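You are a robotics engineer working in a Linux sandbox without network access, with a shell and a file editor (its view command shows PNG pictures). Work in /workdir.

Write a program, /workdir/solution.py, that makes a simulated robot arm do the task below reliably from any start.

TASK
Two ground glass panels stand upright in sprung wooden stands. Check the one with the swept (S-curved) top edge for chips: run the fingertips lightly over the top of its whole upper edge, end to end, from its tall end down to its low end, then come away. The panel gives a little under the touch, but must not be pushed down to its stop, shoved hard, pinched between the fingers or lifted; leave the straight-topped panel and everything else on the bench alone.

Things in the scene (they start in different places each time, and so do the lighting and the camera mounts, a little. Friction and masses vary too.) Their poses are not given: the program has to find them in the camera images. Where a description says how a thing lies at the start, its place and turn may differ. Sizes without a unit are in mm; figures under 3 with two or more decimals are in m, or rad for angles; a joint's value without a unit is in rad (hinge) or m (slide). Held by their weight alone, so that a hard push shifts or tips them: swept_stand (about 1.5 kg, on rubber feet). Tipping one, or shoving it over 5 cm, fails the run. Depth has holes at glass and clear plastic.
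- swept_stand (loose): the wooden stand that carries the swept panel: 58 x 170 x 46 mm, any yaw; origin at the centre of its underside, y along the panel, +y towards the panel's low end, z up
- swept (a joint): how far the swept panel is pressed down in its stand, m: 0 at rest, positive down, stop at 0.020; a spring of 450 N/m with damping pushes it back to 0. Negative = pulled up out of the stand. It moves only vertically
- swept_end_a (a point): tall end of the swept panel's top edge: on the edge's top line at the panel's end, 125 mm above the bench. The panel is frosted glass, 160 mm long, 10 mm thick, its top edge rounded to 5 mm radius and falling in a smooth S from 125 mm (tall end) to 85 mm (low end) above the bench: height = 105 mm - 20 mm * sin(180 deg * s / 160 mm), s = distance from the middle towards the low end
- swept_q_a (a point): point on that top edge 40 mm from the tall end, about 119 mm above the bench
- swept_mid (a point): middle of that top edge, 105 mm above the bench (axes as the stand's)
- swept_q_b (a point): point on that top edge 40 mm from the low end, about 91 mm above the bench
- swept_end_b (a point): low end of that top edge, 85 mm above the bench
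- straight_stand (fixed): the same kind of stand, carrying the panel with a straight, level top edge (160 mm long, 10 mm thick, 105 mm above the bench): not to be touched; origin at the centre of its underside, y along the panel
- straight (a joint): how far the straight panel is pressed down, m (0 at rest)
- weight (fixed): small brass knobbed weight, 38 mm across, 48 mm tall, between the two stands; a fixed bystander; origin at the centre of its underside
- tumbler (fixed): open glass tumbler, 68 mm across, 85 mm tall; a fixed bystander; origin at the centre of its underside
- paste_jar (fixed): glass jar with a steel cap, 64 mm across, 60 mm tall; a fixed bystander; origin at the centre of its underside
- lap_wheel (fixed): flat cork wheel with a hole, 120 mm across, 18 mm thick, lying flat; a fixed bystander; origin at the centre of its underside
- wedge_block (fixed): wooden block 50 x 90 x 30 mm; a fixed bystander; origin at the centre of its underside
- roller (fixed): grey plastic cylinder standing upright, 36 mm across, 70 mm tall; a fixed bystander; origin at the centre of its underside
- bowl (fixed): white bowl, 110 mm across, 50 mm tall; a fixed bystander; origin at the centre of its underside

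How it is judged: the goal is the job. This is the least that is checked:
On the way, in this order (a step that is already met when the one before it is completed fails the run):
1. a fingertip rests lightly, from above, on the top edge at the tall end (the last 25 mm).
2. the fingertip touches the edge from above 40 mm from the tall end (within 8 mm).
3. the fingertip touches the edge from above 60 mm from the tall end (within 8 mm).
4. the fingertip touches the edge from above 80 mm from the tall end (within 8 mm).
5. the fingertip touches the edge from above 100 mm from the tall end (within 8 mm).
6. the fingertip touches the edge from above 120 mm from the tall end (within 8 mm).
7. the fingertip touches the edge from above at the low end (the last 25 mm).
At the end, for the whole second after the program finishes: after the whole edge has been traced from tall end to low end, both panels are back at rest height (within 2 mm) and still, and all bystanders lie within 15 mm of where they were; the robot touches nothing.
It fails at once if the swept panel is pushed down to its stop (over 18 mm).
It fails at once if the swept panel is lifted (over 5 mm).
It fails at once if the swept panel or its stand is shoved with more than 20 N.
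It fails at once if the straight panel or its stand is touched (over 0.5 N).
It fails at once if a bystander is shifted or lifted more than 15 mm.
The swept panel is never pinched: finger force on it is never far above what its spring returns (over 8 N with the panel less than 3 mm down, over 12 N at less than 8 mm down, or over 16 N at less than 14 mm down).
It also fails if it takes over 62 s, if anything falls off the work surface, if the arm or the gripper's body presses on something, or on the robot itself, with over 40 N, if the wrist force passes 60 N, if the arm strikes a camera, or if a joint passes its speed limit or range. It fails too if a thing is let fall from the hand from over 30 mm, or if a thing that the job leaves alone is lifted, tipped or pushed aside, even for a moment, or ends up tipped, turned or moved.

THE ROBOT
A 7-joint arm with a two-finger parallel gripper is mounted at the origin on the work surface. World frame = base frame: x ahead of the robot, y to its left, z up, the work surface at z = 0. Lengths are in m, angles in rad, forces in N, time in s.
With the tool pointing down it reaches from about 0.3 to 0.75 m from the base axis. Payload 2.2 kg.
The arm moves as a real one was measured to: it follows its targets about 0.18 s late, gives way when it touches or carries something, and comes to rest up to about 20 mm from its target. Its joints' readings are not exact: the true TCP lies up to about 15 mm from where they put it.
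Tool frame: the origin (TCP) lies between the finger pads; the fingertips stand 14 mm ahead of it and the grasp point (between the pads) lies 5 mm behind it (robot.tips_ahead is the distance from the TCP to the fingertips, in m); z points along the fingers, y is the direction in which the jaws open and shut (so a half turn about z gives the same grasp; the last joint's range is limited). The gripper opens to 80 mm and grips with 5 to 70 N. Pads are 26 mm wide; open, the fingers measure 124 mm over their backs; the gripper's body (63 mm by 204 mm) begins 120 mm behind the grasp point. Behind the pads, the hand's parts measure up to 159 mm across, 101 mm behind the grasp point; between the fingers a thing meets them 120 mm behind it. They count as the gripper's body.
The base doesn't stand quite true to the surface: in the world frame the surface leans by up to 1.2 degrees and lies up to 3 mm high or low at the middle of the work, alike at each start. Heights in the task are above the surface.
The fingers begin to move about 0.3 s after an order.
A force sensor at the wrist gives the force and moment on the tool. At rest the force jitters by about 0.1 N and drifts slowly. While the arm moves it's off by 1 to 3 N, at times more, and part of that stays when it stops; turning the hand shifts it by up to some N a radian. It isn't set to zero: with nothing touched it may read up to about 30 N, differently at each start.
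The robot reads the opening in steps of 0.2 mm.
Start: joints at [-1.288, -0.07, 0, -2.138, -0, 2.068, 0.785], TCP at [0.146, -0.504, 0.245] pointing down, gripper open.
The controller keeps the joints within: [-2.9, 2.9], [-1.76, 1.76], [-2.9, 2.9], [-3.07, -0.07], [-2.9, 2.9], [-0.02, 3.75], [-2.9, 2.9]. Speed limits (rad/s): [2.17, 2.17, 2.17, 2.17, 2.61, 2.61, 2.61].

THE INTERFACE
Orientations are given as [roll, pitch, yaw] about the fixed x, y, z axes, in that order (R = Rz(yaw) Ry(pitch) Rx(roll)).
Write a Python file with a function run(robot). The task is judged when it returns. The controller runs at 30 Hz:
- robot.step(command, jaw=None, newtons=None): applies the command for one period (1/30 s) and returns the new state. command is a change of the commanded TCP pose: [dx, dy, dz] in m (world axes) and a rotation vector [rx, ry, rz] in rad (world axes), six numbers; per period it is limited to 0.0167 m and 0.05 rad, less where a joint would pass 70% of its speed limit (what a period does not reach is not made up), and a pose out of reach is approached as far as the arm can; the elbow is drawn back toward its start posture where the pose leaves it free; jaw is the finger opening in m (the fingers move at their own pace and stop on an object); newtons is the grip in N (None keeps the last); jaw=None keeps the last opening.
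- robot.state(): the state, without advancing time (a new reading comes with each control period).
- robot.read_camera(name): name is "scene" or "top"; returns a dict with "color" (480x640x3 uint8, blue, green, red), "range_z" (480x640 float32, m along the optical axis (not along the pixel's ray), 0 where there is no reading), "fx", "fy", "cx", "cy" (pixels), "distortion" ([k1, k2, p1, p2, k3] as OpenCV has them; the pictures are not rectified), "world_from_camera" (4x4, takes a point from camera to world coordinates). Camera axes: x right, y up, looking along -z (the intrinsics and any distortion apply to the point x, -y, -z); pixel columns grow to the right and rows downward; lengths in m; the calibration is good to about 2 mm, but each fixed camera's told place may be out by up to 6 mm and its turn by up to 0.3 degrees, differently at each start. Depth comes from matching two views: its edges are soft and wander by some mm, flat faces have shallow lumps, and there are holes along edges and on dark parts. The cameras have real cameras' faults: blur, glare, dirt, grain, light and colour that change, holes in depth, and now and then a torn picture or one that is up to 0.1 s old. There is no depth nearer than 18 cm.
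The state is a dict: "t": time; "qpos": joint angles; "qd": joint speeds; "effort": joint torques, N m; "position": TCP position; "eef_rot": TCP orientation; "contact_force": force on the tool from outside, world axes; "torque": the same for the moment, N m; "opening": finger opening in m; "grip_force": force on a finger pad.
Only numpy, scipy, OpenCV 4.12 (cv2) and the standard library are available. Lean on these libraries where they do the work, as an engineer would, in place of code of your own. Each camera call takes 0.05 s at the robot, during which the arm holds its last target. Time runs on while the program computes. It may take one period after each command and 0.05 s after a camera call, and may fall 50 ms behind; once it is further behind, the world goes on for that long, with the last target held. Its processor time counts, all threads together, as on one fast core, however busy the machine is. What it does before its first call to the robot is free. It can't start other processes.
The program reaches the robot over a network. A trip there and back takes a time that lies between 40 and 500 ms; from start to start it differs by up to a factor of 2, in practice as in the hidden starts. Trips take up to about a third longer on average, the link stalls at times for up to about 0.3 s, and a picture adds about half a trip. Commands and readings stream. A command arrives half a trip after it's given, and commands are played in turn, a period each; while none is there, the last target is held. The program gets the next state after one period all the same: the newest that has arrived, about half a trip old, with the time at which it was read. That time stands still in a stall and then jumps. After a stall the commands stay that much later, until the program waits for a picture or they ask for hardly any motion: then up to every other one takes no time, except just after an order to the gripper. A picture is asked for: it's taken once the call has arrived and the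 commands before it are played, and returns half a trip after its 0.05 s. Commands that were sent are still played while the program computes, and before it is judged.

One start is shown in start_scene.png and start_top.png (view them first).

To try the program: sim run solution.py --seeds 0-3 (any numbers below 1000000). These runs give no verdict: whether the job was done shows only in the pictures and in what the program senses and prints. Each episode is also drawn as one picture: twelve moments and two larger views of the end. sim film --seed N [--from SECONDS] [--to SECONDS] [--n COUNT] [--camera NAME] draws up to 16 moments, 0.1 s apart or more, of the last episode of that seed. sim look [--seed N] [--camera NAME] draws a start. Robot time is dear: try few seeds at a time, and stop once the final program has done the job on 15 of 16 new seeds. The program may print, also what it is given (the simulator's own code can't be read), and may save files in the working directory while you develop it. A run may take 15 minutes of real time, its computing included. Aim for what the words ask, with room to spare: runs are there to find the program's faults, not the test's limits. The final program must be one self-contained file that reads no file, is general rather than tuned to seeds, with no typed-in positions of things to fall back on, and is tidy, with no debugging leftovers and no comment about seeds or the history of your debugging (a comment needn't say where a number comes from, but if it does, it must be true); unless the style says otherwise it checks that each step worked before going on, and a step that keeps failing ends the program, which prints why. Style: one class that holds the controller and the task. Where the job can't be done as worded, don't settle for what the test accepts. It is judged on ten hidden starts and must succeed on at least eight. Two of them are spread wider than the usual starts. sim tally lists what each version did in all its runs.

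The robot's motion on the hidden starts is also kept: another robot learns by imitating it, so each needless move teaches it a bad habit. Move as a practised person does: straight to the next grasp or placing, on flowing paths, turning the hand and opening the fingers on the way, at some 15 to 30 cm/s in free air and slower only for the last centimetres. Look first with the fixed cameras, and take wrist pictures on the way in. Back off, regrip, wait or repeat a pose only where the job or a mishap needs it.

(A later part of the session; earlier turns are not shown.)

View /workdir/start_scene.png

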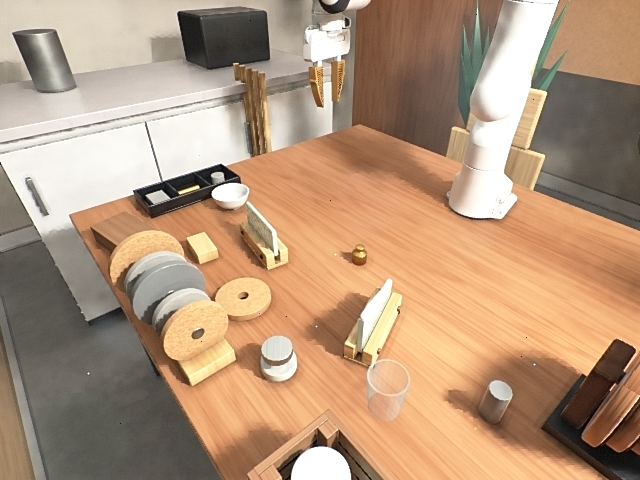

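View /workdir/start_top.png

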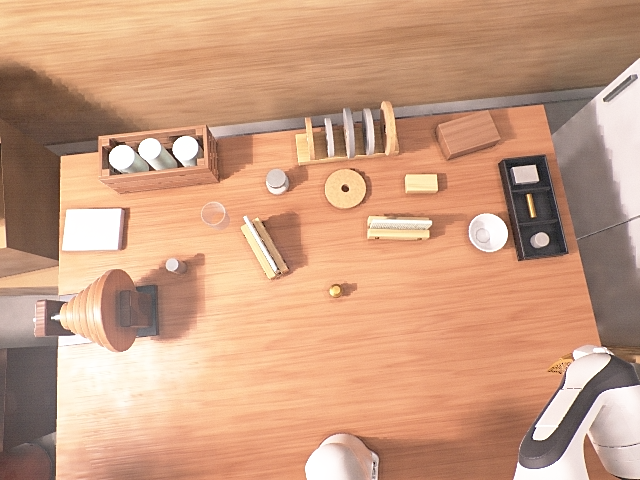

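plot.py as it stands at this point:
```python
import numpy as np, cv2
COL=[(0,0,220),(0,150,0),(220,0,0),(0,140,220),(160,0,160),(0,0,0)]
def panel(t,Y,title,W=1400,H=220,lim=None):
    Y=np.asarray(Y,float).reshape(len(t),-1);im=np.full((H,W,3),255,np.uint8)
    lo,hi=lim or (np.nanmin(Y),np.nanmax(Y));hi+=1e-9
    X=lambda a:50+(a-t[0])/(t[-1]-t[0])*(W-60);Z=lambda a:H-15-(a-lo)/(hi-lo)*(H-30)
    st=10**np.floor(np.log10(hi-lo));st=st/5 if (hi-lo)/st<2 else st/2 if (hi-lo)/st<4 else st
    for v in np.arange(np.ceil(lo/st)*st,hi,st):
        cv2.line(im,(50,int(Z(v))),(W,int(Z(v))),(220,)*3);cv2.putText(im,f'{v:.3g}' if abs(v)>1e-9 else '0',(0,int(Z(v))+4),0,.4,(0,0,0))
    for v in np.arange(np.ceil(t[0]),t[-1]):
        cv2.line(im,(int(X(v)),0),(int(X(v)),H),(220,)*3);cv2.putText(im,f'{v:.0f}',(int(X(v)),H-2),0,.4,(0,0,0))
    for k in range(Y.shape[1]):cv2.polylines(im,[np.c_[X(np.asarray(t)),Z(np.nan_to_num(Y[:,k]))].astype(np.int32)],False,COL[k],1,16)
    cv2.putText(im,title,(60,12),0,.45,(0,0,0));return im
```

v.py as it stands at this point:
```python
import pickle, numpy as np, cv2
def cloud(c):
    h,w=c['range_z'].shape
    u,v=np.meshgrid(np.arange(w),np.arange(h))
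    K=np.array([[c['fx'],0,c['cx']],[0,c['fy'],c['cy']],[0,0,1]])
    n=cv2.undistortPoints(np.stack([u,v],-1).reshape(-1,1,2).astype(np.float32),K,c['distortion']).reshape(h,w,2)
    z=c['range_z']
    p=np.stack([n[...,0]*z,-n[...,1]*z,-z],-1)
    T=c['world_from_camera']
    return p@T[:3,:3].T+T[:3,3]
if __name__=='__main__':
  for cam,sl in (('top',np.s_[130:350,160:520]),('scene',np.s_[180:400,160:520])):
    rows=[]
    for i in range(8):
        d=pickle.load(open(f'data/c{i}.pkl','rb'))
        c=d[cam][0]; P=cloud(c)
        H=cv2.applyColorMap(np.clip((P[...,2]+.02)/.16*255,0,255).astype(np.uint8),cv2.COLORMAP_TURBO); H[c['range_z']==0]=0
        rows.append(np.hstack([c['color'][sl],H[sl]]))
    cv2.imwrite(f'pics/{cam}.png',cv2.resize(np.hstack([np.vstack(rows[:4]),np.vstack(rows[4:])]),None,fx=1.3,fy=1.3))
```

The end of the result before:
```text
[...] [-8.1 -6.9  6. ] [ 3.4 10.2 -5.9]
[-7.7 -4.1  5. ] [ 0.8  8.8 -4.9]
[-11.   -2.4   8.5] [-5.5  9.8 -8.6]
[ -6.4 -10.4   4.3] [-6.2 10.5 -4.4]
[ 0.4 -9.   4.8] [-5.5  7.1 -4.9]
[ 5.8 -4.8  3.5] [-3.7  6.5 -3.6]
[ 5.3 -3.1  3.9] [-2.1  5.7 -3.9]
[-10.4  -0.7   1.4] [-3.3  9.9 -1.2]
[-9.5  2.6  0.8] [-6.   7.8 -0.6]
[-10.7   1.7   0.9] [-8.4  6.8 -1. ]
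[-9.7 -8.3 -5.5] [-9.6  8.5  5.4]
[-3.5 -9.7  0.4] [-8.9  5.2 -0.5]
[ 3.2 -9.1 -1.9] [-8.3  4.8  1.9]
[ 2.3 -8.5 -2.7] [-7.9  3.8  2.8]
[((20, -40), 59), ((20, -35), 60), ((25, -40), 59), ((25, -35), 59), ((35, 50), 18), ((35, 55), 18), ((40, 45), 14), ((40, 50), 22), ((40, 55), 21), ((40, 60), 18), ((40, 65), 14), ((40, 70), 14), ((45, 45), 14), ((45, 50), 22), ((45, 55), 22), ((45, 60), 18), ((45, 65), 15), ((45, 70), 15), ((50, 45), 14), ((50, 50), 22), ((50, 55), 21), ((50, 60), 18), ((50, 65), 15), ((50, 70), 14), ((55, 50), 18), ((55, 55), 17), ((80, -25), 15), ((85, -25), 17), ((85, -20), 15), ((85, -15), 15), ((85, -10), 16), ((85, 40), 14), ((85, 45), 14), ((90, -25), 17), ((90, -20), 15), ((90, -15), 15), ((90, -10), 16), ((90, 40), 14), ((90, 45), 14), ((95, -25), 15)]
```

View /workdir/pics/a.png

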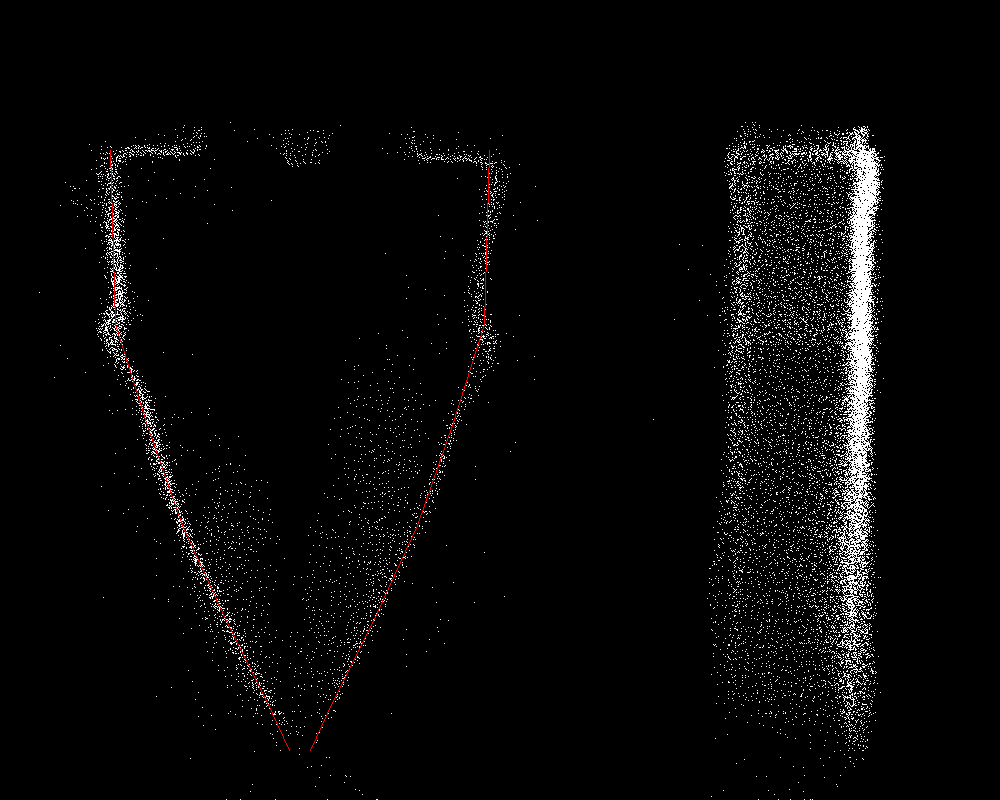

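```bash
cd /workdir; cat > kin.py <<'E'
import numpy as np
from scipy.spatial.transform import Rotation as Ro
DH=[(0,.333,0),(0,0,-1),(0,.316,1),(.0825,0,1),(-.0825,.384,-1),(0,0,1),(.088,0,1)]
def fk(q,L=.107+.171):
    T=np.eye(4);ax=[];o=[]
    for (a,d,al),th in zip(DH,q):
        A=np.eye(4);A[:3,:3]=Ro.from_euler('XZ',[al*np.pi/2,th]).as_matrix();A[:3,3]=[a,-np.sin(al*np.pi/2)*d,np.cos(al*np.pi/2)*d]
        T=T@A;ax.append(T[:3,2]);o.append(T[:3,3])
    p=T[:3,3]+L*T[:3,2];R=T[:3,:3]@Ro.from_euler('z',-np.pi/4).as_matrix()
    ax=np.array(ax);return p,R,np.r_[np.cross(ax,p-np.array(o)).T,ax.T]
E
cat > a4.py <<'E'
import pickle,glob,numpy as np,cv2
from kin import *
from plot import panel
log,pics=pickle.load(open('hand/h1017.pkl','rb'))
s=log[0][2];p,R,J=fk(s['qpos'],0);L=np.linalg.norm(p-s['position']);print(L,fk(s['qpos'],L)[0],s['position'],Ro.from_matrix(R).as_euler('xyz'))
q0=np.array([-1.288,-.07,0,-2.138,0,2.068,.785]);q=q0.copy();off=fk(q0,L)[0]-log[0][0];print(off)
Q=[]
for pc,y,s in log:
    for k in range(2):
        p,R,J=fk(q,L);e=np.r_[pc+off-p,(Ro.from_euler('xyz',[np.pi,0,y])*Ro.from_matrix(R).inv()).as_rotvec()]
        Ji=np.linalg.pinv(J);q=q+Ji@e+(np.eye(7)-Ji@J)@(q0-q)*.05
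    Q.append(q)
Q=np.array(Q);M=np.array([l[2]['qpos'] for l in log]);t=np.arange(len(Q))/30
n=8;E=M[n:]-Q[:-n];V=np.gradient(Q,axis=0)[:-n]*30
cv2.imwrite('pics/a.png',np.vstack([panel(t[n:],np.c_[E[:,j]*1000,np.clip(V[:,j]*200,-25,25)],f'j{j+1}',H=190,lim=(-30,30)) for j in range(7)]))
E
python3 a4.py
```

View /workdir/pics/a.png

```text
0.29829999999999995 [ 0.14606188 -0.50265537  0.24360957] [ 0.14606188 -0.50265537  0.24360957] [-3.14156784  0.00324243 -1.28762034]
[ 0.00042973 -0.00155381  0.00146134]
```

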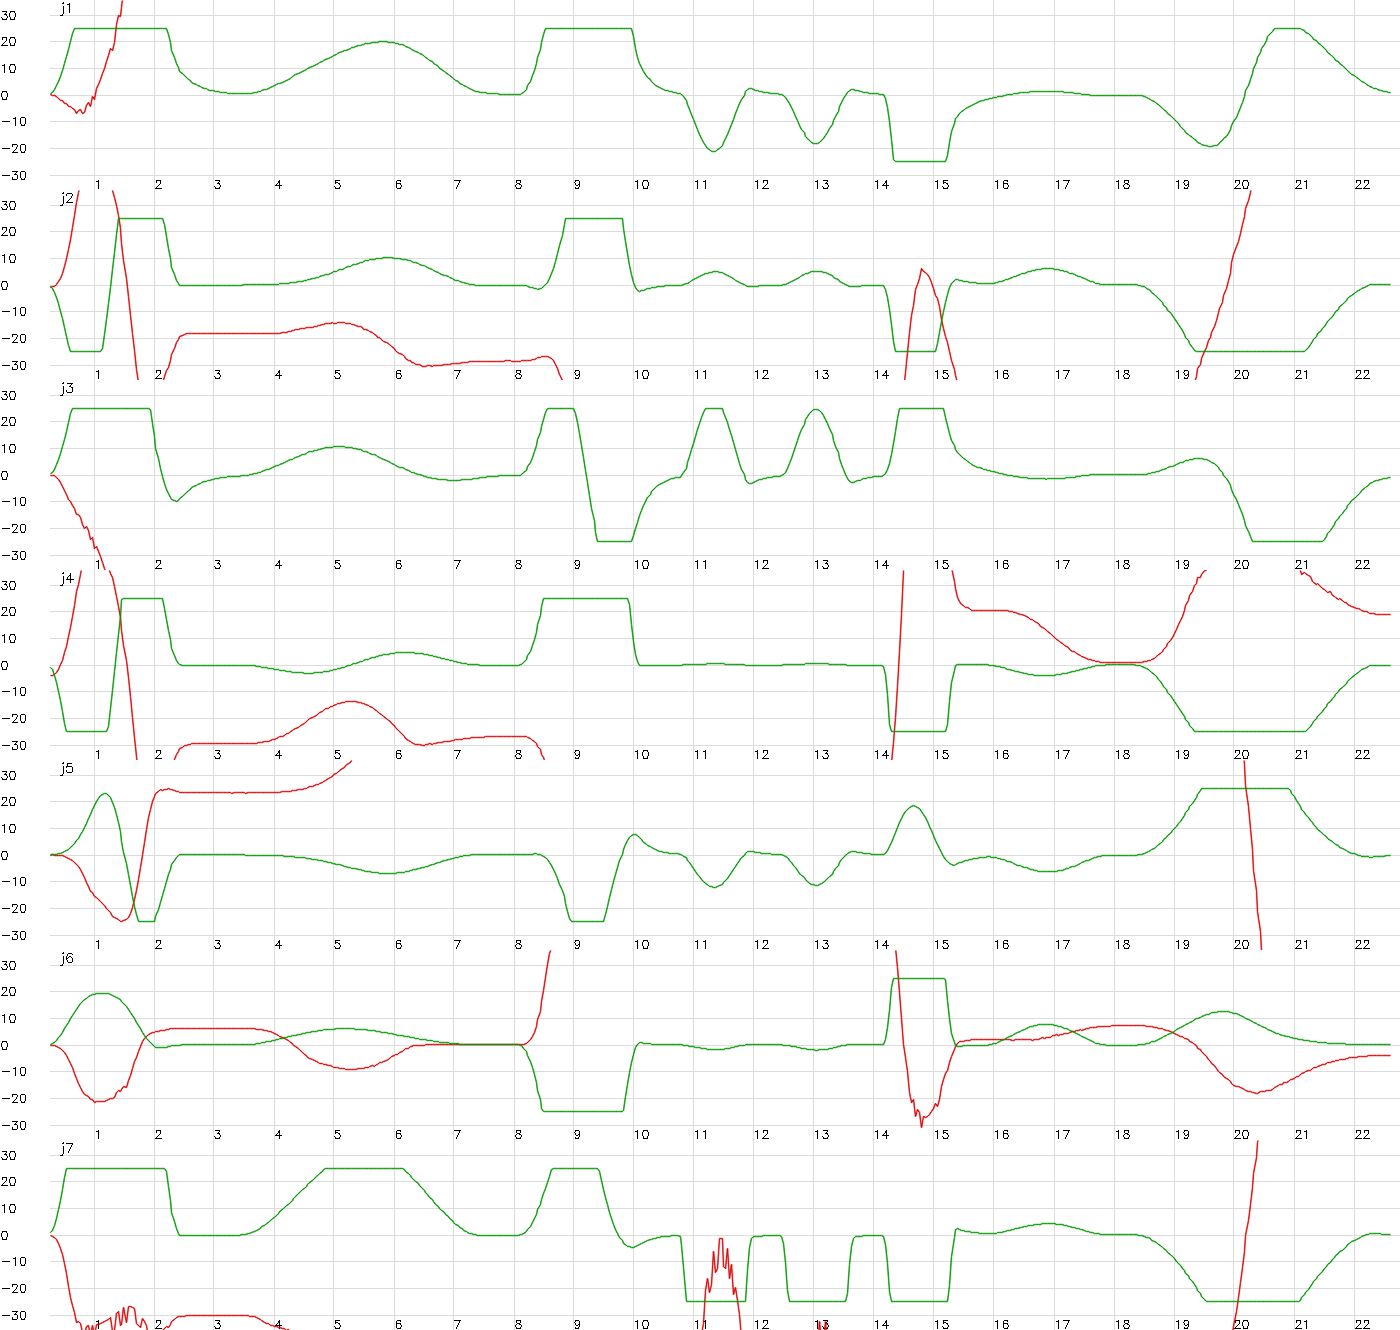

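```bash
cd /workdir; cat > solution.py <<'E'
"""Run the fingertips along the top edge of the swept glass panel.

Shut, the fingers form a chisel edge. It is laid across the panel and drawn
from the tall end to the low end. The scene camera sees both the panel and the
fingers, so the errors of its mount and of the joint readings cancel.

Poses are 4x4 matrices. Panel frame: origin under the middle of the stand, x
along the panel towards its low end, z up from the bench.
"""
import cv2
import numpy as np
from scipy import ndimage
from scipy.spatial import cKDTree
from scipy.spatial.transform import Rotation

PERIOD = 1 / 30

# Stand and panel (m, N/m).
STAND_HALF_LENGTH, STAND_HALF_WIDTH, STAND_HEIGHT = 0.085, 0.029, 0.046
PANEL_HALF_LENGTH, PANEL_HALF_WIDTH = 0.080, 0.005
EDGE_HEIGHT, EDGE_SWEEP = 0.105, 0.020
SPRING = 450.0

# Shut fingers as the depth camera sees them: (distance from the tips, half breadth).
FINGER_OUTLINE = np.array([(0.0, 0.0022), (0.010, 0.0067), (0.025, 0.0143), (0.045, 0.0236),
                           (0.065, 0.0305), (0.085, 0.0368), (0.120, 0.0380)])
FINGER_HALF_WIDTH = 0.0123
MODEL_SPACING = 0.002

# The stroke (m, m/s).
HOVER = 0.040           # fingertips above the tall end while they are sighted
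END_MARGIN = 0.005      # the stroke starts and stops this far inside the panel's ends
PRESS = 0.006           # the panel is held down this far, about 2.7 N
PRESS_LIMIT = 0.013
TOUCH_FORCE = 0.8
TRAVEL_SPEED, STROKE_SPEED, TOUCH_SPEED = 0.30, 0.030, 0.015
TURN_SPEED = 1.3        # rad/s
ATTEMPTS = 3


class EdgeTracer:
    """Finds the swept panel and strokes its top edge."""

    def __init__(self, robot):
        self.robot = robot
        self.models = {sweep: self.stand_model(sweep) for sweep in (0.0, EDGE_SWEEP)}
        self.finger_model = self.shut_finger_model()
        self.state = robot.state()
        self.target = self.reported_tip()       # commanded fingertip position
        self.yaw = self.state["eef_rot"][2]     # commanded yaw of the hand
        self.panel = None                       # pose of the swept panel, as the scene camera has it
        self.tip_error = np.zeros(3)            # fingertips as seen, less fingertips as reported
        self.force_zero = np.zeros(3)
        self.forces = [self.state["contact_force"]]

    # ---- Geometry ----

    @staticmethod
    def pose(position, yaw):
        matrix = np.eye(4)
        matrix[:3, :3] = Rotation.from_euler("z", yaw).as_matrix()
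        matrix[:3, 3] = position
        return matrix

    @staticmethod
    def to_world(pose, points):
        return points @ pose[:3, :3].T + pose[:3, 3]

    @staticmethod
    def to_local(pose, points):
        return (points - pose[:3, 3]) @ pose[:3, :3]

    @staticmethod
    def edge_height(along, sweep=EDGE_SWEEP):
        return EDGE_HEIGHT - sweep * np.sin(np.pi / 2 * np.clip(along / PANEL_HALF_LENGTH, -1, 1))

    @staticmethod
    def prism(outline, half_width):
        """Surface points and normals of an anticlockwise x-z outline drawn out along y."""
        def spread(low, high):
            count = max(1, round((high - low) / MODEL_SPACING))
            return low + (np.arange(count) + 0.5) * (high - low) / count

        surface = []
        for a, b in zip(outline, np.roll(outline, -1, axis=0)):
            length = np.linalg.norm(b - a)
            dx, dz = (b - a) / length
            surface += [(a[0] + u * dx, y, a[1] + u * dz, dz, 0, -dx)
                        for u in spread(0, length) for y in spread(-half_width, half_width)]
        contour = outline.astype(np.float32)
        low, high = outline.min(axis=0), outline.max(axis=0)
        surface += [(x, side * half_width, z, 0, side, 0)
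                    for x in spread(low[0], high[0]) for z in spread(low[1], high[1])
                    if cv2.pointPolygonTest(contour, (x, z), False) > 0 for side in (-1, 1)]
        return np.array(surface)

    def stand_model(self, sweep):
        a, b = STAND_HALF_LENGTH, PANEL_HALF_LENGTH
        stand = [(-a, 0), (a, 0), (a, STAND_HEIGHT), (-a, STAND_HEIGHT)]
        top = [(x, self.edge_height(x, sweep)) for x in np.linspace(b, -b, 17)]
        panel = [(-b, STAND_HEIGHT), (b, STAND_HEIGHT)] + top
        return np.vstack([self.prism(np.array(stand), STAND_HALF_WIDTH),
                          self.prism(np.array(panel), PANEL_HALF_WIDTH)])

    def shut_finger_model(self):
        """Origin at the fingertips, x along the jaws' travel, z up the fingers."""
        side = FINGER_OUTLINE[:, ::-1]
        return self.prism(np.vstack([side, side[::-1] * (-1, 1)]), FINGER_HALF_WIDTH)

    # ---- Perception ----

    def look(self, name):
        """World points of one depth picture, less those smeared across edges, and the camera's place."""
        picture = self.robot.read_camera(name)
        depth = picture["range_z"]
        kernel = np.ones((3, 3), np.uint8)
        jump = cv2.dilate(depth, kernel) - cv2.erode(np.where(depth > 0, depth, np.inf), kernel)
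        rows, cols = np.nonzero((depth > 0) & (depth < 1.5) & (jump < 0.045 * depth))
        intrinsics = np.array([[picture["fx"], 0, picture["cx"]], [0, picture["fy"], picture["cy"]], [0, 0, 1]])
        rays = cv2.undistortPoints(np.c_[cols, rows].astype(np.float32)[:, None], intrinsics,
                                   np.asarray(picture["distortion"]))[:, 0]
        points = np.c_[rays[:, 0], -rays[:, 1], -np.ones(len(rays))] * depth[rows, cols, None]
        camera = np.asarray(picture["world_from_camera"])
        points = self.to_world(camera, points)
        in_reach = (points[:, 0] > 0.1) & (np.hypot(points[:, 0], points[:, 1]) < 0.88) & (abs(points[:, 2]) < 0.35)
        return points[in_reach], camera[:3, 3]

    @staticmethod
    def find_bench(points):
        """Pose of the bench plane, with its axes close to the world's."""
        points = points[::20]
        points = points[abs(points[:, 2]) < 0.04]
        design = np.c_[points[:, :2], np.ones(len(points))]
        flat = np.ones(len(points), bool)
        for tolerance in (0.015, 0.008, 0.005, 0.004):
            plane = np.linalg.lstsq(design[flat], points[flat, 2], rcond=None)[0]
            flat = abs(design @ plane - points[:, 2]) < tolerance
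        bench = np.eye(4)
        bench[:3, :3] = Rotation.from_rotvec([plane[1], -plane[0], 0]).as_matrix()
        bench[2, 3] = plane[2]
        return bench

    def register(self, model, pose, points, eye, turn):
        """Robust ICP on the faces of a model that are turned to the camera.

        Shifts the pose, and turns it about its z axis if asked. Returns the new
        pose and the share of the points that lie on the model.
        """
        if len(points) < 100:
            return pose, 0.0
        points = points[::1 + len(points) // 1500]
        facing = np.sum((self.to_local(pose, eye) - model[:, :3]) * model[:, 3:], axis=1) > 0
        surface, normals = model[facing, :3], model[facing, 3:]
        tree = cKDTree(surface, balanced_tree=False, compact_nodes=False)
        for scale in np.r_[np.geomspace(0.012, 0.002, 8), np.full(8, 0.002)]:
            local = self.to_local(pose, points)
            nearest = tree.query(local, eps=0.1)[1]
            gap = local - surface[nearest]
            across = np.sum(gap * normals[nearest], axis=1, keepdims=True) * normals[nearest]
            beside = np.linalg.norm(gap - across, axis=1, keepdims=True) + 1e-9
            gap = across + (gap - across) * np.maximum(0, 1 - 0.7 * MODEL_SPACING / beside)
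            distance = np.linalg.norm(gap, axis=1) + 1e-9
            direction = gap / distance[:, None]
            jacobian = np.c_[direction, np.cross(local, direction)[:, 2] * turn]
            weight = 1 / np.hypot(1, distance / scale)
            step = np.linalg.lstsq(jacobian * weight[:, None], distance * weight, rcond=None)[0]
            pose = pose @ self.pose(step[:3], step[3])
        return pose, np.mean(distance < 0.004)

    def near_stand(self, pose, points):
        local = self.to_local(pose, points)
        return points[np.all(abs(local - (0, 0, 0.075)) < (0.105, 0.045, 0.062), axis=1)]

    def find_ridges(self, points, bench):
        """Rough poses of the long, thin things that are as tall as a panel."""
        local = self.to_local(bench, points)
        tall = local[(local[:, 2] > 0.072) & (local[:, 2] < 0.140), :2]
        if not len(tall):
            return []
        cells = tuple(((tall - tall.min(axis=0)) / 0.004).astype(int).T)
        grid = np.zeros(np.max(cells, axis=1) + 1, bool)
        grid[cells] = True
        labels, count = ndimage.label(ndimage.binary_dilation(grid), np.ones((3, 3)))
        ridges = []
        for label in range(1, count + 1):
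            blob = tall[labels[cells] == label]
            if len(blob) < 40:
                continue
            centre, size, angle = cv2.minAreaRect(blob.astype(np.float32))
            if 0.10 < max(size) < 0.21 and min(size) < 0.05:
                yaw = np.radians(angle) + (np.pi / 2 if size[1] > size[0] else 0)
                ridges.append(bench @ self.pose((*centre, 0), yaw))
        return ridges

    def measure_sweep(self, views):
        """Half the fall of a panel's top edge along +x, from (pose, points) pairs."""
        local = np.vstack([self.to_local(pose, points) for pose, points in views])
        local = local[(abs(local[:, 1]) < 0.010) & (local[:, 2] > 0.06)]
        stations = np.linspace(-0.06, 0.06, 9)
        slices = [local[abs(local[:, 0] - x) < 0.0075, 2] for x in stations]
        if min(map(len, slices)) < 5:
            return None
        tops = [np.percentile(heights, 95) for heights in slices]
        return np.polyfit(self.edge_height(stations, 1.0), tops, 1)[0]

    def find_swept_panel(self):
        """Pose of the swept panel for the scene camera, or None unless both cameras bear it out."""
        (top, top_eye), (scene, scene_eye) = self.look("top"), self.look("scene")
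        top_bench, scene_bench = self.find_bench(top), self.find_bench(scene)
        scene_from_top = scene_bench @ np.linalg.inv(top_bench)
        top, scene = top[self.to_local(top_bench, top)[:, 2] > 0.012], scene[self.to_local(scene_bench, scene)[:, 2] > 0.012]
        found = []
        for ridge in self.find_ridges(top, top_bench):
            above, share = self.register(self.models[0.0], ridge, self.near_stand(ridge, top), top_eye, True)
            if share < 0.5:
                continue
            guess = scene_from_top @ above
            sweep = self.measure_sweep([(above, self.near_stand(above, top)), (guess, self.near_stand(guess, scene))])
            print("ridge", ridge[:3, 3], share, sweep)
            if sweep is not None and abs(sweep) > EDGE_SWEEP / 2:
                found.append(guess @ self.pose((0, 0, 0), 0 if sweep > 0 else np.pi))
        if len(found) != 1:
            return None
        guess = found[0]
        panel, share = self.register(self.models[EDGE_SWEEP], guess, self.near_stand(guess, scene), scene_eye, True)
        change = np.linalg.inv(guess) @ panel
        print("panel", panel[:3, 3], share, change[:3, 3], change[1, 0])
        if share < 0.6 or np.linalg.norm(change[:3, 3]) > 0.025 or abs(change[1, 0]) > 0.06:
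            return None
        return panel

    def find_fingertips(self):
        """Fingertips as the scene camera sees them less as the arm reports them, or None."""
        points, eye = self.look("scene")
        self.step(self.target)
        hand = self.pose(self.reported_tip(), 0)
        hand[:3, :3] = self.hand_rotation()[:, [1, 0, 2]] * (1, 1, -1)
        local = self.to_local(hand, points)
        near = np.all(abs(local - (0, 0, 0.055)) < (0.060, 0.038, 0.068), axis=1)
        near &= self.to_local(self.panel, points)[:, 2] > EDGE_HEIGHT + EDGE_SWEEP + 0.008
        seen, share = self.register(self.finger_model, hand, points[near], eye, False)
        error = seen[:3, 3] - hand[:3, 3]
        print("fingers", error, share, near.sum())
        return error if share > 0.6 and np.linalg.norm(error) < 0.03 else None

    # ---- Control ----

    def hand_rotation(self):
        return Rotation.from_euler("xyz", self.state["eef_rot"]).as_matrix()

    def reported_tip(self):
        return self.state["position"] + self.robot.tips_ahead * self.hand_rotation()[:, 2]

    def tip(self):
        """The fingertips in the panel frame."""
        return self.to_local(self.panel, self.reported_tip() + self.tip_error)

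    def force(self):
        """Force on the fingers in the panel frame, smoothed over the last readings."""
        return (np.mean(self.forces[-4:], axis=0) - self.force_zero) @ self.panel[:3, :3]

    def step(self, target, yaw=None):
        yaw = self.yaw if yaw is None else yaw
        self.state = self.robot.step(np.r_[target - self.target, 0, 0, yaw - self.yaw], jaw=0.0, newtons=10)
        self.target, self.yaw = target, yaw
        self.forces.append(self.state["contact_force"])

    def nudge(self, shift):
        """One period, with the target shifted along the panel's axes."""
        self.step(self.target + self.panel[:3, :3] @ shift)

    @staticmethod
    def progress(cruise_time, ramp_time):
        """Shares of a move done after each period: smooth ramps about a steady speed."""
        ramp = np.hanning(round(ramp_time / PERIOD) + 2)
        speed = np.convolve(np.ones(int(np.ceil(cruise_time / PERIOD))), ramp[1:-1])
        return np.cumsum(speed) / speed.sum()

    def settle(self):
        """Hold the target until the readings show the arm at rest."""
        for _ in range(45):
            self.step(self.target)
            if np.max(np.abs(self.state["qd"])) < 0.02:
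                return

    # ---- The task ----

    @staticmethod
    def insist(attempt, failure):
        for _ in range(ATTEMPTS):
            result = attempt()
            if result is not None:
                return result
        raise RuntimeError(failure)

    def travel_to_tall_end(self):
        """One sweep to just above the tall end, shutting the fingers and turning them across the edge."""
        along = END_MARGIN - PANEL_HALF_LENGTH
        goal = self.to_world(self.panel, np.array([along, 0, self.edge_height(along) + HOVER]))
        # Of the two yaws that will do, take the one that keeps the last joint well inside its range.
        lowest = np.arctan2(self.panel[1, 3], self.panel[0, 3]) - 1.7
        yaw = lowest + (np.arctan2(self.panel[1, 0], self.panel[0, 0]) + np.pi / 2 - lowest) % np.pi
        start, start_yaw = self.target, self.yaw
        cruise = max(np.linalg.norm(goal - start) / TRAVEL_SPEED, abs(yaw - start_yaw) / TURN_SPEED)
        for u in self.progress(cruise, 0.7):
            self.step(start + (goal - start) * (u, u, u ** 3), start_yaw + (yaw - start_yaw) * u)
        self.settle()

    def touch_down(self):
        """Come down on the tall end until the panel gives. Returns the height at which it is just touched."""
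        along = END_MARGIN - PANEL_HALF_LENGTH
        edge = self.edge_height(along)
        for _ in range(6):
            self.step(self.target)
        self.force_zero = np.mean(self.forces[-6:], axis=0)
        shift = np.array([along, 0, edge + 0.008]) - self.tip()
        for share in np.diff(self.progress(0.4, 0.4), prepend=0):
            self.nudge(shift * share)
        for _ in range(round(6 / PERIOD)):
            tip, press = self.tip(), self.force()[2] / SPRING
            if press > 0.8 * PRESS:
                print("touch", tip, self.force(), tip[2] + press - edge)
                return tip[2] + press - edge
            if tip[2] < edge - 0.016:
                break
            sink = TOUCH_SPEED * np.clip(1 - press / PRESS, 0.3, 1)
            self.nudge(PERIOD * np.array([1.2 * (along - tip[0]), -1.2 * tip[1], -sink]))
        raise RuntimeError("the fingertips did not meet the tall end of the edge")

    def stroke(self, height_error):
        end = PANEL_HALF_LENGTH - END_MARGIN
        along, speed = self.tip()[0], 0.0
        lead = 0.35
        for _ in range(round(15 / PERIOD)):
            tip, force = self.tip(), self.force()
            if tip[0] > end - 0.001:
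                print("end", tip, force)
                return
            depth = self.edge_height(tip[0]) + height_error - tip[2]
            height_error += PERIOD * 1.0 * (force[2] / SPRING - depth)
            speed = min(speed + 0.03 * PERIOD, STROKE_SPEED, max(1.5 * (end - tip[0]), 0.008))
            along = tip[0] + speed * lead
            ahead = along + speed * PERIOD
            fall = self.edge_height(ahead) - self.edge_height(along)
            self.nudge(np.array([speed * PERIOD, -1.5 * PERIOD * tip[1], fall + 2.0 * PERIOD * (depth - PRESS)]))
        raise RuntimeError("the stroke did not reach the low end")

    def come_away(self):
        for share in np.diff(self.progress(0.4, 0.6), prepend=0):
            self.nudge(np.array([0, 0, 0.08 * share]))
        self.settle()

    def run(self):
        try:
            self.panel = self.insist(self.find_swept_panel, "the swept panel was not found")
            self.travel_to_tall_end()
            self.tip_error = self.insist(self.find_fingertips, "the fingers were not seen above the panel")
            try:
                self.stroke(self.touch_down())
            finally:
                self.come_away()
            print("Traced the swept edge from its tall end to its low end.")
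        except RuntimeError as failure:
            print(f"Stopped: {failure}.")


def run(robot):
    EdgeTracer(robot).run()
E
cat > off.py <<'E'
import pickle,glob,time,numpy as np,solution as S
np.set_printoptions(precision=4,suppress=True)
class R:
    tips_ahead=.014
    def state(s):return s.st
    def step(s,*a,**k):return s.st
    def read_camera(s,n):return s.pic[n]
r=R()
for i in range(8):
    d=pickle.load(open(f'data/c{i}.pkl','rb'));r.st=d['state'];e=S.EdgeTracer(r);print('--',i)
    for k in range(3):
        r.pic={n:d[n][k] for n in('top','scene')};t=time.process_time();p=e.find_swept_panel();print('=>',p is not None and np.arctan2(p[1,0],p[0,0]),time.process_time()-t)
e.panel=np.eye(4)
for f in sorted(glob.glob('hand/h*')):
    log,pics=pickle.load(open(f,'rb'))
    for sc,tp,s in pics[1:]:
        r.st=s;r.pic={'scene':sc};e.find_fingertips()
E
OMP_NUM_THREADS=1 OPENBLAS_NUM_THREADS=1 python3 off.py
```

```text
-- 0
ridge [0.4639 0.1395 0.0019] 0.64546783625731 -0.0002770269951181391
ridge [ 0.5855 -0.2754  0.0063] 0.6436011904761905 0.021162271735314337
panel [ 0.5818 -0.2686  0.0005] 0.9324452901998097 [ 0.0023 -0.0001  0.0004] 0.008695644004777606
=> 2.073074030845097 0.12561496
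ridge [0.4638 0.1376 0.002 ] 0.669150521609538 -0.0004982957804524273
ridge [ 0.5856 -0.2725  0.0064] 0.6594473487677371 0.020205484566179162
ridge [ 0.8062  0.3083 -0.002 ] 0.5588235294117647 None
panel [ 0.5811 -0.2686 -0.0003] 0.9339712918660287 [0.0042 0.0005 0.0003] 0.014665013891099508
=> 2.0732663016705764 0.15196699999999996
ridge [0.4639 0.1393 0.0019] 0.6987227648384673 -0.0004519026294354397
ridge [ 0.5844 -0.2736  0.0062] 0.6671721000758151 0.01967522414202917
ridge [ 0.8058  0.3069 -0.0025] 0.6223175965665236 None
panel [ 0.5815 -0.2677  0.0001] 0.9217391304347826 [ 0.0031 -0.0004 -0.0002] 0.0019439448585173837
=> 2.0708749631863013 0.14607651999999993
-- 1
ridge [0.4996 0.2485 0.0059] 0.7363760217983651 -0.018909574862462666
ridge [ 0.5036 -0.1418  0.0092] 0.7076813655761024 0.0005375992087404867
panel [ 0.4895  0.2531 -0.0058] 0.9772554965883244 [-0.0087 -0.0036 -0.0006] -0.013338775037767476
=> -0.9566748816695889 0.1257608699999999
ridge [0.4984 0.2482 0.006 ] 0.7392241379310345 -0.01935692539978188
ridge [ 0.5015 -0.1423  0.0093] 0.693040293040293 0.0004153338026842004
panel [ 0.4895  0.2529 -0.0058] 0.9787717968157695 [-0.0074 -0.0049  0.0005] -0.022251748717473593
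=> -0.9622649805574788 0.12201736000000007
ridge [0.4992 0.2493 0.0059] 0.7315010570824524 -0.01875232580344802
ridge [ 0.5009 -0.141   0.0092] 0.6603508771929825 3.762244315654346e-05
panel [ 0.4895  0.2527 -0.0055] 0.9796533534287868 [-0.0072 -0.0044  0.0004] -0.007329388533506875
=> -0.9618216871122135 0.15447578000000006
-- 2
ridge [0.5856 0.1195 0.0017] 0.702621722846442 -0.0009027493341099008
ridge [ 0.5853 -0.1591  0.0028] 0.7300613496932515 -0.01831138705260684
panel [ 0.5914 -0.1671 -0.0023] 0.9081557678177811 [0.0042 0.0094 0.0006] -0.0024653746065244142
=> -1.922635000755705 0.14047663
ridge [0.585  0.1221 0.0018] 0.7085201793721974 -0.0008228020330239369
ridge [ 0.5861 -0.1596  0.0027] 0.7476708074534162 -0.01938649953980792
panel [ 0.5918 -0.1667 -0.0025] 0.8977941176470589 [0.0033 0.0099 0.0008] 0.016829154367856612
=> -1.9229525286323303 0.1314000500000001
ridge [0.5838 0.1191 0.0019] 0.6843267108167771 6.88008565318758e-05
ridge [ 0.5894 -0.1584  0.0029] 0.722010662604722 -0.02107149046781813
panel [ 0.5915 -0.1668 -0.0032] 0.9059334298118669 [0.0043 0.0088 0.0002] 0.0069581496325345805
=> -1.9194494110695477 0.18405106999999998
-- 3
ridge [ 0.5204  0.2504 -0.0012] 0.6995967741935484 -0.019195265906547847
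ridge [ 0.5899 -0.2375  0.0021] 0.7205574912891987 -0.0007749166159137255
panel [0.5082 0.2404 0.0041] 0.9735249621785174 [ 0.0063 -0.0097  0.    ] -0.019665821333484088
=> -1.427483835564793 0.13466632999999995
ridge [ 0.5167  0.2472 -0.0012] 0.7205270457697642 -0.01818673893541783
ridge [ 0.5885 -0.2366  0.0021] 0.6958066808813077 -0.0006178432501162031
panel [0.5083 0.2404 0.0032] 0.970746728252502 [ 0.0064 -0.0099 -0.0009] -0.022115392996267955
=> -1.42583397362196 0.13427058999999986
ridge [ 0.5216  0.2474 -0.0011] 0.6958831341301461 -0.01901883331016413
ridge [ 0.5907 -0.238   0.002 ] 0.7308781869688386 -0.0013458523923210754
panel [0.5082 0.2407 0.0033] 0.9742033383915023 [ 0.0046 -0.0099 -0.0009] -0.023429231467574835
=> -1.4312689250422126 0.12285571000000028
-- 4
ridge [ 0.4978 -0.2537 -0.0027] 0.6084942084942085 0.0017884243978926297
ridge [ 0.6238  0.0589 -0.0065] 0.7545317220543807 -0.018893316578689794
panel [0.6223 0.0553 0.0027] 0.9789569990850869 [-0.0015  0.0025 -0.0012] -0.010213449615934985
=> -1.0194086905474662 0.13062622999999984
ridge [ 0.4961 -0.2529 -0.0028] 0.6266771902131019 0.0022093136213824967
ridge [ 0.6216  0.0559 -0.0064] 0.753998476770754 -0.019367856934088018
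ridge [ 0.8063  0.3115 -0.01  ] 0.617339312406577 None
panel [0.6221 0.0553 0.0023] 0.9779411764705882 [-0.0007  0.0019 -0.0015] 0.0056124038990846585
=> -1.0284224434283646 0.15555733900000002
ridge [ 0.4962 -0.2516 -0.0028] 0.616938616938617 -0.0003930877033502573
ridge [ 0.6201  0.056  -0.0065] 0.7490494296577946 -0.01920168397934082
ridge [ 0.8058  0.3082 -0.0103] 0.5410557184750733 None
panel [0.6225 0.0547 0.0024] 0.9746606334841629 [ 0.0003  0.0024 -0.0009] 0.005756549598326728
=> -1.0274552695567503 0.15822712999999977
-- 5
ridge [ 0.4606  0.2191 -0.0028] 0.6804201050262566 0.018014739052183534
ridge [ 0.6478 -0.0653  0.0001] 0.6985294117647058 -0.0008293742646524602
panel [ 0.469   0.2194 -0.0009] 0.9296811120196239 [ 0.0031 -0.0044  0.0003] -0.0034219301070107697
=> 0.811247480918831 0.14363573999999968
ridge [ 0.46    0.2164 -0.0027] 0.6582278481012658 0.01815322776832203
ridge [ 0.6502 -0.0647 -0.    ] 0.7017133956386293 -0.0006013386393443911
panel [ 0.4687  0.2194 -0.0012] 0.93239901071723 [ 0.0032 -0.0036 -0.0006] -0.02223747868329251
=> 0.7990295950178412 0.13305297000000005
ridge [ 0.462   0.217  -0.0028] 0.6733931240657698 0.017753955244739758
ridge [ 0.6493 -0.0643  0.0001] 0.6831245394252027 -0.0008767683116886186
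panel [ 0.4687  0.2196 -0.0013] 0.923265306122449 [ 0.0037 -0.0041 -0.0006] -0.02340471960879775
=> 0.7976078983684265 0.13980572999999996
-- 6
ridge [0.4384 0.2015 0.001 ] 0.6618754277891855 -3.316280537374411e-06
ridge [ 0.5921 -0.1744  0.0044] 0.63801261829653 -0.02012354489025714
panel [ 0.5883 -0.1719  0.0005] 0.9468562874251497 [-0.0101  0.0016  0.0018] 0.020802359018833524
=> -0.13242824531294128 0.1375785399999998
ridge [0.4365 0.2023 0.001 ] 0.6664369400413508 -0.0003063156535594259
ridge [ 0.5941 -0.1766  0.0045] 0.6558734939759037 -0.01973673306447547
ridge [ 0.8065  0.3076 -0.0006] 0.530791788856305 None
panel [ 0.5877 -0.1721 -0.0006] 0.962178517397882 [-0.0116  0.0016  0.0011] 0.01849397516041882
=> -0.1352774622727686 0.16215741999999977
ridge [0.4389 0.2019 0.0011] 0.6880546075085324 0.0007551143634707516
ridge [ 0.595  -0.1762  0.0044] 0.6588966588966589 -0.019516665615202298
ridge [ 0.8067  0.3089 -0.0006] 0.525035765379113 None
panel [ 0.5877 -0.1717 -0.0001] 0.9696509863429439 [-0.0122  0.0017  0.0018] 0.026596793035555167
=> -0.13516520808733148 0.16920573000000028
-- 7
ridge [ 0.4882  0.072  -0.0019] 0.6749291784702549 -0.0009529388430503451
ridge [ 0.5535 -0.1752 -0.0002] 0.6975397973950795 0.019284025982714083
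panel [ 0.5578 -0.173   0.0032] 0.9484936831875608 [-0.0004 -0.0015 -0.0013] 0.044918844060189714
=> 0.25191530936941703 0.12789218999999985
ridge [ 0.4893  0.0696 -0.0016] 0.6760057471264368 -0.0005562382558136342
ridge [ 0.5533 -0.1729  0.0001] 0.6808972503617945 0.018386990031883745
panel [ 0.5572 -0.1729  0.0034] 0.9446640316205533 [-0.0011 -0.0006 -0.0008] 0.058386014401056396
=> 0.2648290351484666 0.2159905900000001
ridge [ 0.4898  0.0708 -0.0018] 0.6989010989010989 0.0003233659168948903
ridge [ 0.5544 -0.1731 -0.0001] 0.6909871244635193 0.019854778177704646
panel [ 0.5573 -0.1733  0.0038] 0.9489695780176644 [-0.0015 -0.0019 -0.0006] 0.037989027793958706
=> 0.25717424479973017 0.12644322999999957
fingers [ 0.0033  0.0099 -0.0058] 0.9239713774597496 1118
fingers [ 0.001   0.0088 -0.0043] 0.9063270336894002 1217
fingers [-0.0073  0.009  -0.0131] 0.9867549668874173 906
fingers [-0.0078  0.0092 -0.0123] 0.873015873015873 1638
fingers [-0.0085  0.0085  0.0008] 0.8312570781426953 1765
fingers [-0.0037  0.0064 -0.0032] 0.9726415094339622 2120
fingers [-0.0022  0.0057 -0.0035] 0.9602409638554217 1659
fingers [-0.0029  0.0099  0.001 ] 0.9533267130089375 1007
fingers [-0.0056  0.0079  0.0017] 0.9732824427480916 1048
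fingers [-0.0089  0.0077 -0.0001] 0.9786856127886323 563
fingers [-0.0112  0.0012 -0.0177] 0.8735849056603774 1060
fingers [-0.0117  0.0064  0.0023] 0.9353518821603928 1222
fingers [-0.0081  0.0047  0.0022] 0.9691780821917808 1752
fingers [-0.0079  0.0039  0.0024] 0.9640987284966342 1337
```

```bash
cd /workdir; python3 - <<'E'
s=open('solution.py').read()
s=s.replace("abs(points[:, 2]) < 0.35","abs(points[:, 2]) < 0.45")
a=s.index("        top, scene = top[self");b=s.index("    def find_fingertips")
s=s[:a]+'''        top = top[self.to_local(top_bench, top)[:, 2] > 0.012]
        scene = scene[self.to_local(scene_bench, scene)[:, 2] > 0.012]
        found = []
        for ridge in self.find_ridges(top, top_bench):
            above, share = self.register(self.models[0.0], ridge, self.near_stand(ridge, top), top_eye, True)
            guess = scene_from_top @ above
            points = self.near_stand(guess, scene)
            sweep = self.measure_sweep([(above, self.near_stand(above, top)), (guess, points)])
            if share < 0.45 or abs(sweep) < EDGE_SWEEP / 2:
                continue
            guess = guess @ self.pose((0, 0, 0), 0 if sweep > 0 else np.pi)
            panel, share = self.register(self.models[EDGE_SWEEP], guess, points, scene_eye, True)
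            change = np.linalg.inv(guess) @ panel
            print("panel", panel[:3, 3], sweep, share, change[:3, 3], change[1, 0])
            if share > 0.7 and np.linalg.norm(change[:3, 3]) < 0.03 and abs(change[1, 0]) < 0.12:
                found.append(panel)
        return found[0] if len(found) == 1 else None

'''+s[b:]
s=s.replace("""< 5:
            return None""","""< 5:
            return 0.0""").replace("from (pose, points) pairs.","from (pose, points) pairs; 0 if it has gaps.")
open('solution.py','w').write(s)
E
OMP_NUM_THREADS=1 OPENBLAS_NUM_THREADS=1 python3 off.py | tail -14
mkdir -p logs; cat > tail.py <<'E'

import pickle, time
def run(robot):
    np.set_printoptions(precision=4,suppress=True)
    class P:
        tips_ahead=robot.tips_ahead
        log=[];pics=[];e=None
        def state(s):return robot.state()
        def read_camera(s,n):
            c=robot.read_camera(n);s.pics.append((n,c,len(s.log)));return c
        def step(s,c,**k):
            import sys
            f=sys._getframe(1);names=[]
            while f:names.append(f.f_code.co_name);f=f.f_back
            ph=[n for n in names if n in('travel_to_tall_end','find_fingertips','touch_down','stroke','come_away')]
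            st=robot.step(c,**k);s.log.append((np.array(c),st,ph[0] if ph else ''));return st
    p=P();e=EdgeTracer(p);f0=e.state['contact_force'];e.run()
    name='logs/%s_%d.pkl'%(TAG,abs(f0[0])*1000);print(name)
    pickle.dump(dict(log=p.log,pics=p.pics,panel=e.panel,err=e.tip_error,zero=e.force_zero),open(name,'wb'))
E
cat > mk.sh <<'E'
(cat solution.py; echo "TAG='$1'"; cat tail.py) > dev.py
E
sh mk.sh a; sim run dev.py --seeds 0-3
```

```text
fingers [ 0.0033  0.0099 -0.0058] 0.9239713774597496 1118
fingers [ 0.001   0.0088 -0.0043] 0.9063270336894002 1217
fingers [-0.0055  0.0098 -0.0084] 0.9855643044619422 1523
fingers [-0.0063  0.0098 -0.0043] 0.9049295774647887 4541
fingers [-0.0058  0.0073 -0.0045] 0.9423240033927057 4713
fingers [-0.0037  0.0064 -0.0032] 0.9726415094339622 2120
fingers [-0.0022  0.0057 -0.0035] 0.9602409638554217 1659
fingers [-0.0029  0.0099  0.001 ] 0.9533267130089375 1007
fingers [-0.0056  0.0079  0.0017] 0.9732824427480916 1048
fingers [-0.0085  0.007  -0.0007] 0.966542750929368 1076
fingers [-0.0097  0.0077  0.0022] 0.9360210341805434 3422
fingers [-0.0091  0.0053  0.0011] 0.9535830618892508 3683
fingers [-0.0081  0.0047  0.0022] 0.9691780821917808 1752
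fingers [-0.0079  0.0039  0.0024] 0.9640987284966342 1337
seed 0: ran (18.32 s, 0.08 s of it while the program computed)
  peaks (forces smoothed over 0.04 s; joint_speed as a share of its limit): {'wrist_N': 4.64, 'joint_speed': 0.39}
  printed:
    panel [0.5082 0.2405 0.004 ] -0.01921591201612831 0.9712773998488284 [ 0.0062 -0.0097  0.0001] -0.019738947786129637
    fingers [-0.0113  0.0031  0.0022] 0.8822463768115942 2207
    touch [-0.0749 -0.0004  0.1202] [ 0.5439 -1.0584  2.173 ] 0.00014120205283590925
    end [0.0743 0.0007 0.0797] [-1.2992 -0.0158  2.7125]
    Traced the swept edge from its tall end to its low end.
    logs/a_3501.pkl
seed 1: ran (17.25 s, 0.07 s of it while the program computed)
  peaks (forces smoothed over 0.04 s; joint_speed as a share of its limit): {'wrist_N': 4.3, 'joint_speed': 0.27}
  printed:
    panel [ 0.5914 -0.1671 -0.0023] -0.01759694421180184 0.9087564385577631 [0.0077 0.0094 0.0005] -0.00201555977794396
    fingers [ 0.0007  0.0103 -0.0138] 0.9611940298507463 670
    touch [-0.0753  0.0004  0.114 ] [ 0.2245 -0.8961  2.179 ] -0.006071253740976709
    end [ 0.0741 -0.0025  0.0736] [-1.3484 -0.4473  2.4897]
    Traced the swept edge from its tall end to its low end.
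    logs/a_1017.pkl
seed 2: ran (18.35 s, 0.07 s of it while the program computed)
  peaks (forces smoothed over 0.04 s; joint_speed as a share of its limit): {'wrist_N': 15.11, 'joint_speed': 0.39}
  printed:
    panel [ 0.4895  0.2531 -0.0059] -0.018926087759757033 0.978013646702047 [-0.0087 -0.0036 -0.0006] -0.013391835881455936
    fingers [-0.0097  0.0051 -0.0024] 0.9324861000794281 2517
    touch [-0.0767  0.0019  0.1172] [-1.7608 -0.544   2.1744] -0.002910609516853263
    end [0.074  0.0021 0.1055] [-9.4063  0.1792  7.7836]
    Traced the swept edge from its tall end to its low end.
    logs/a_261.pkl
seed 3: ran (16.45 s, 0.07 s of it while the program computed)
  peaks (forces smoothed over 0.04 s; joint_speed as a share of its limit): {'wrist_N': 4.83, 'joint_speed': 0.3}
  printed:
    panel [ 0.5818 -0.2686  0.0005] 0.021167303522853845 0.9324452901998097 [ 0.0022 -0.0001  0.0005] 0.008625930177179823
    fingers [ 0.0004  0.0103 -0.0017] 0.8763837638376384 1084
    touch [-0.0732  0.0012  0.1245] [0.9151 0.8127 2.1662] 0.004419292549204784
    end [0.074  0.0003 0.0839] [-1.4338 -0.1884  2.2908]
    Traced the swept edge from its tall end to its low end.
    logs/a_3185.pkl
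seed 0 drawn, picture: /workdir/pics/film_14_0.png
seed 1 drawn, picture: /workdir/pics/film_14_1.png
seed 2 drawn, picture: /workdir/pics/film_14_2.png
seed 3 drawn, picture: /workdir/pics/film_14_3.png
4 run
```

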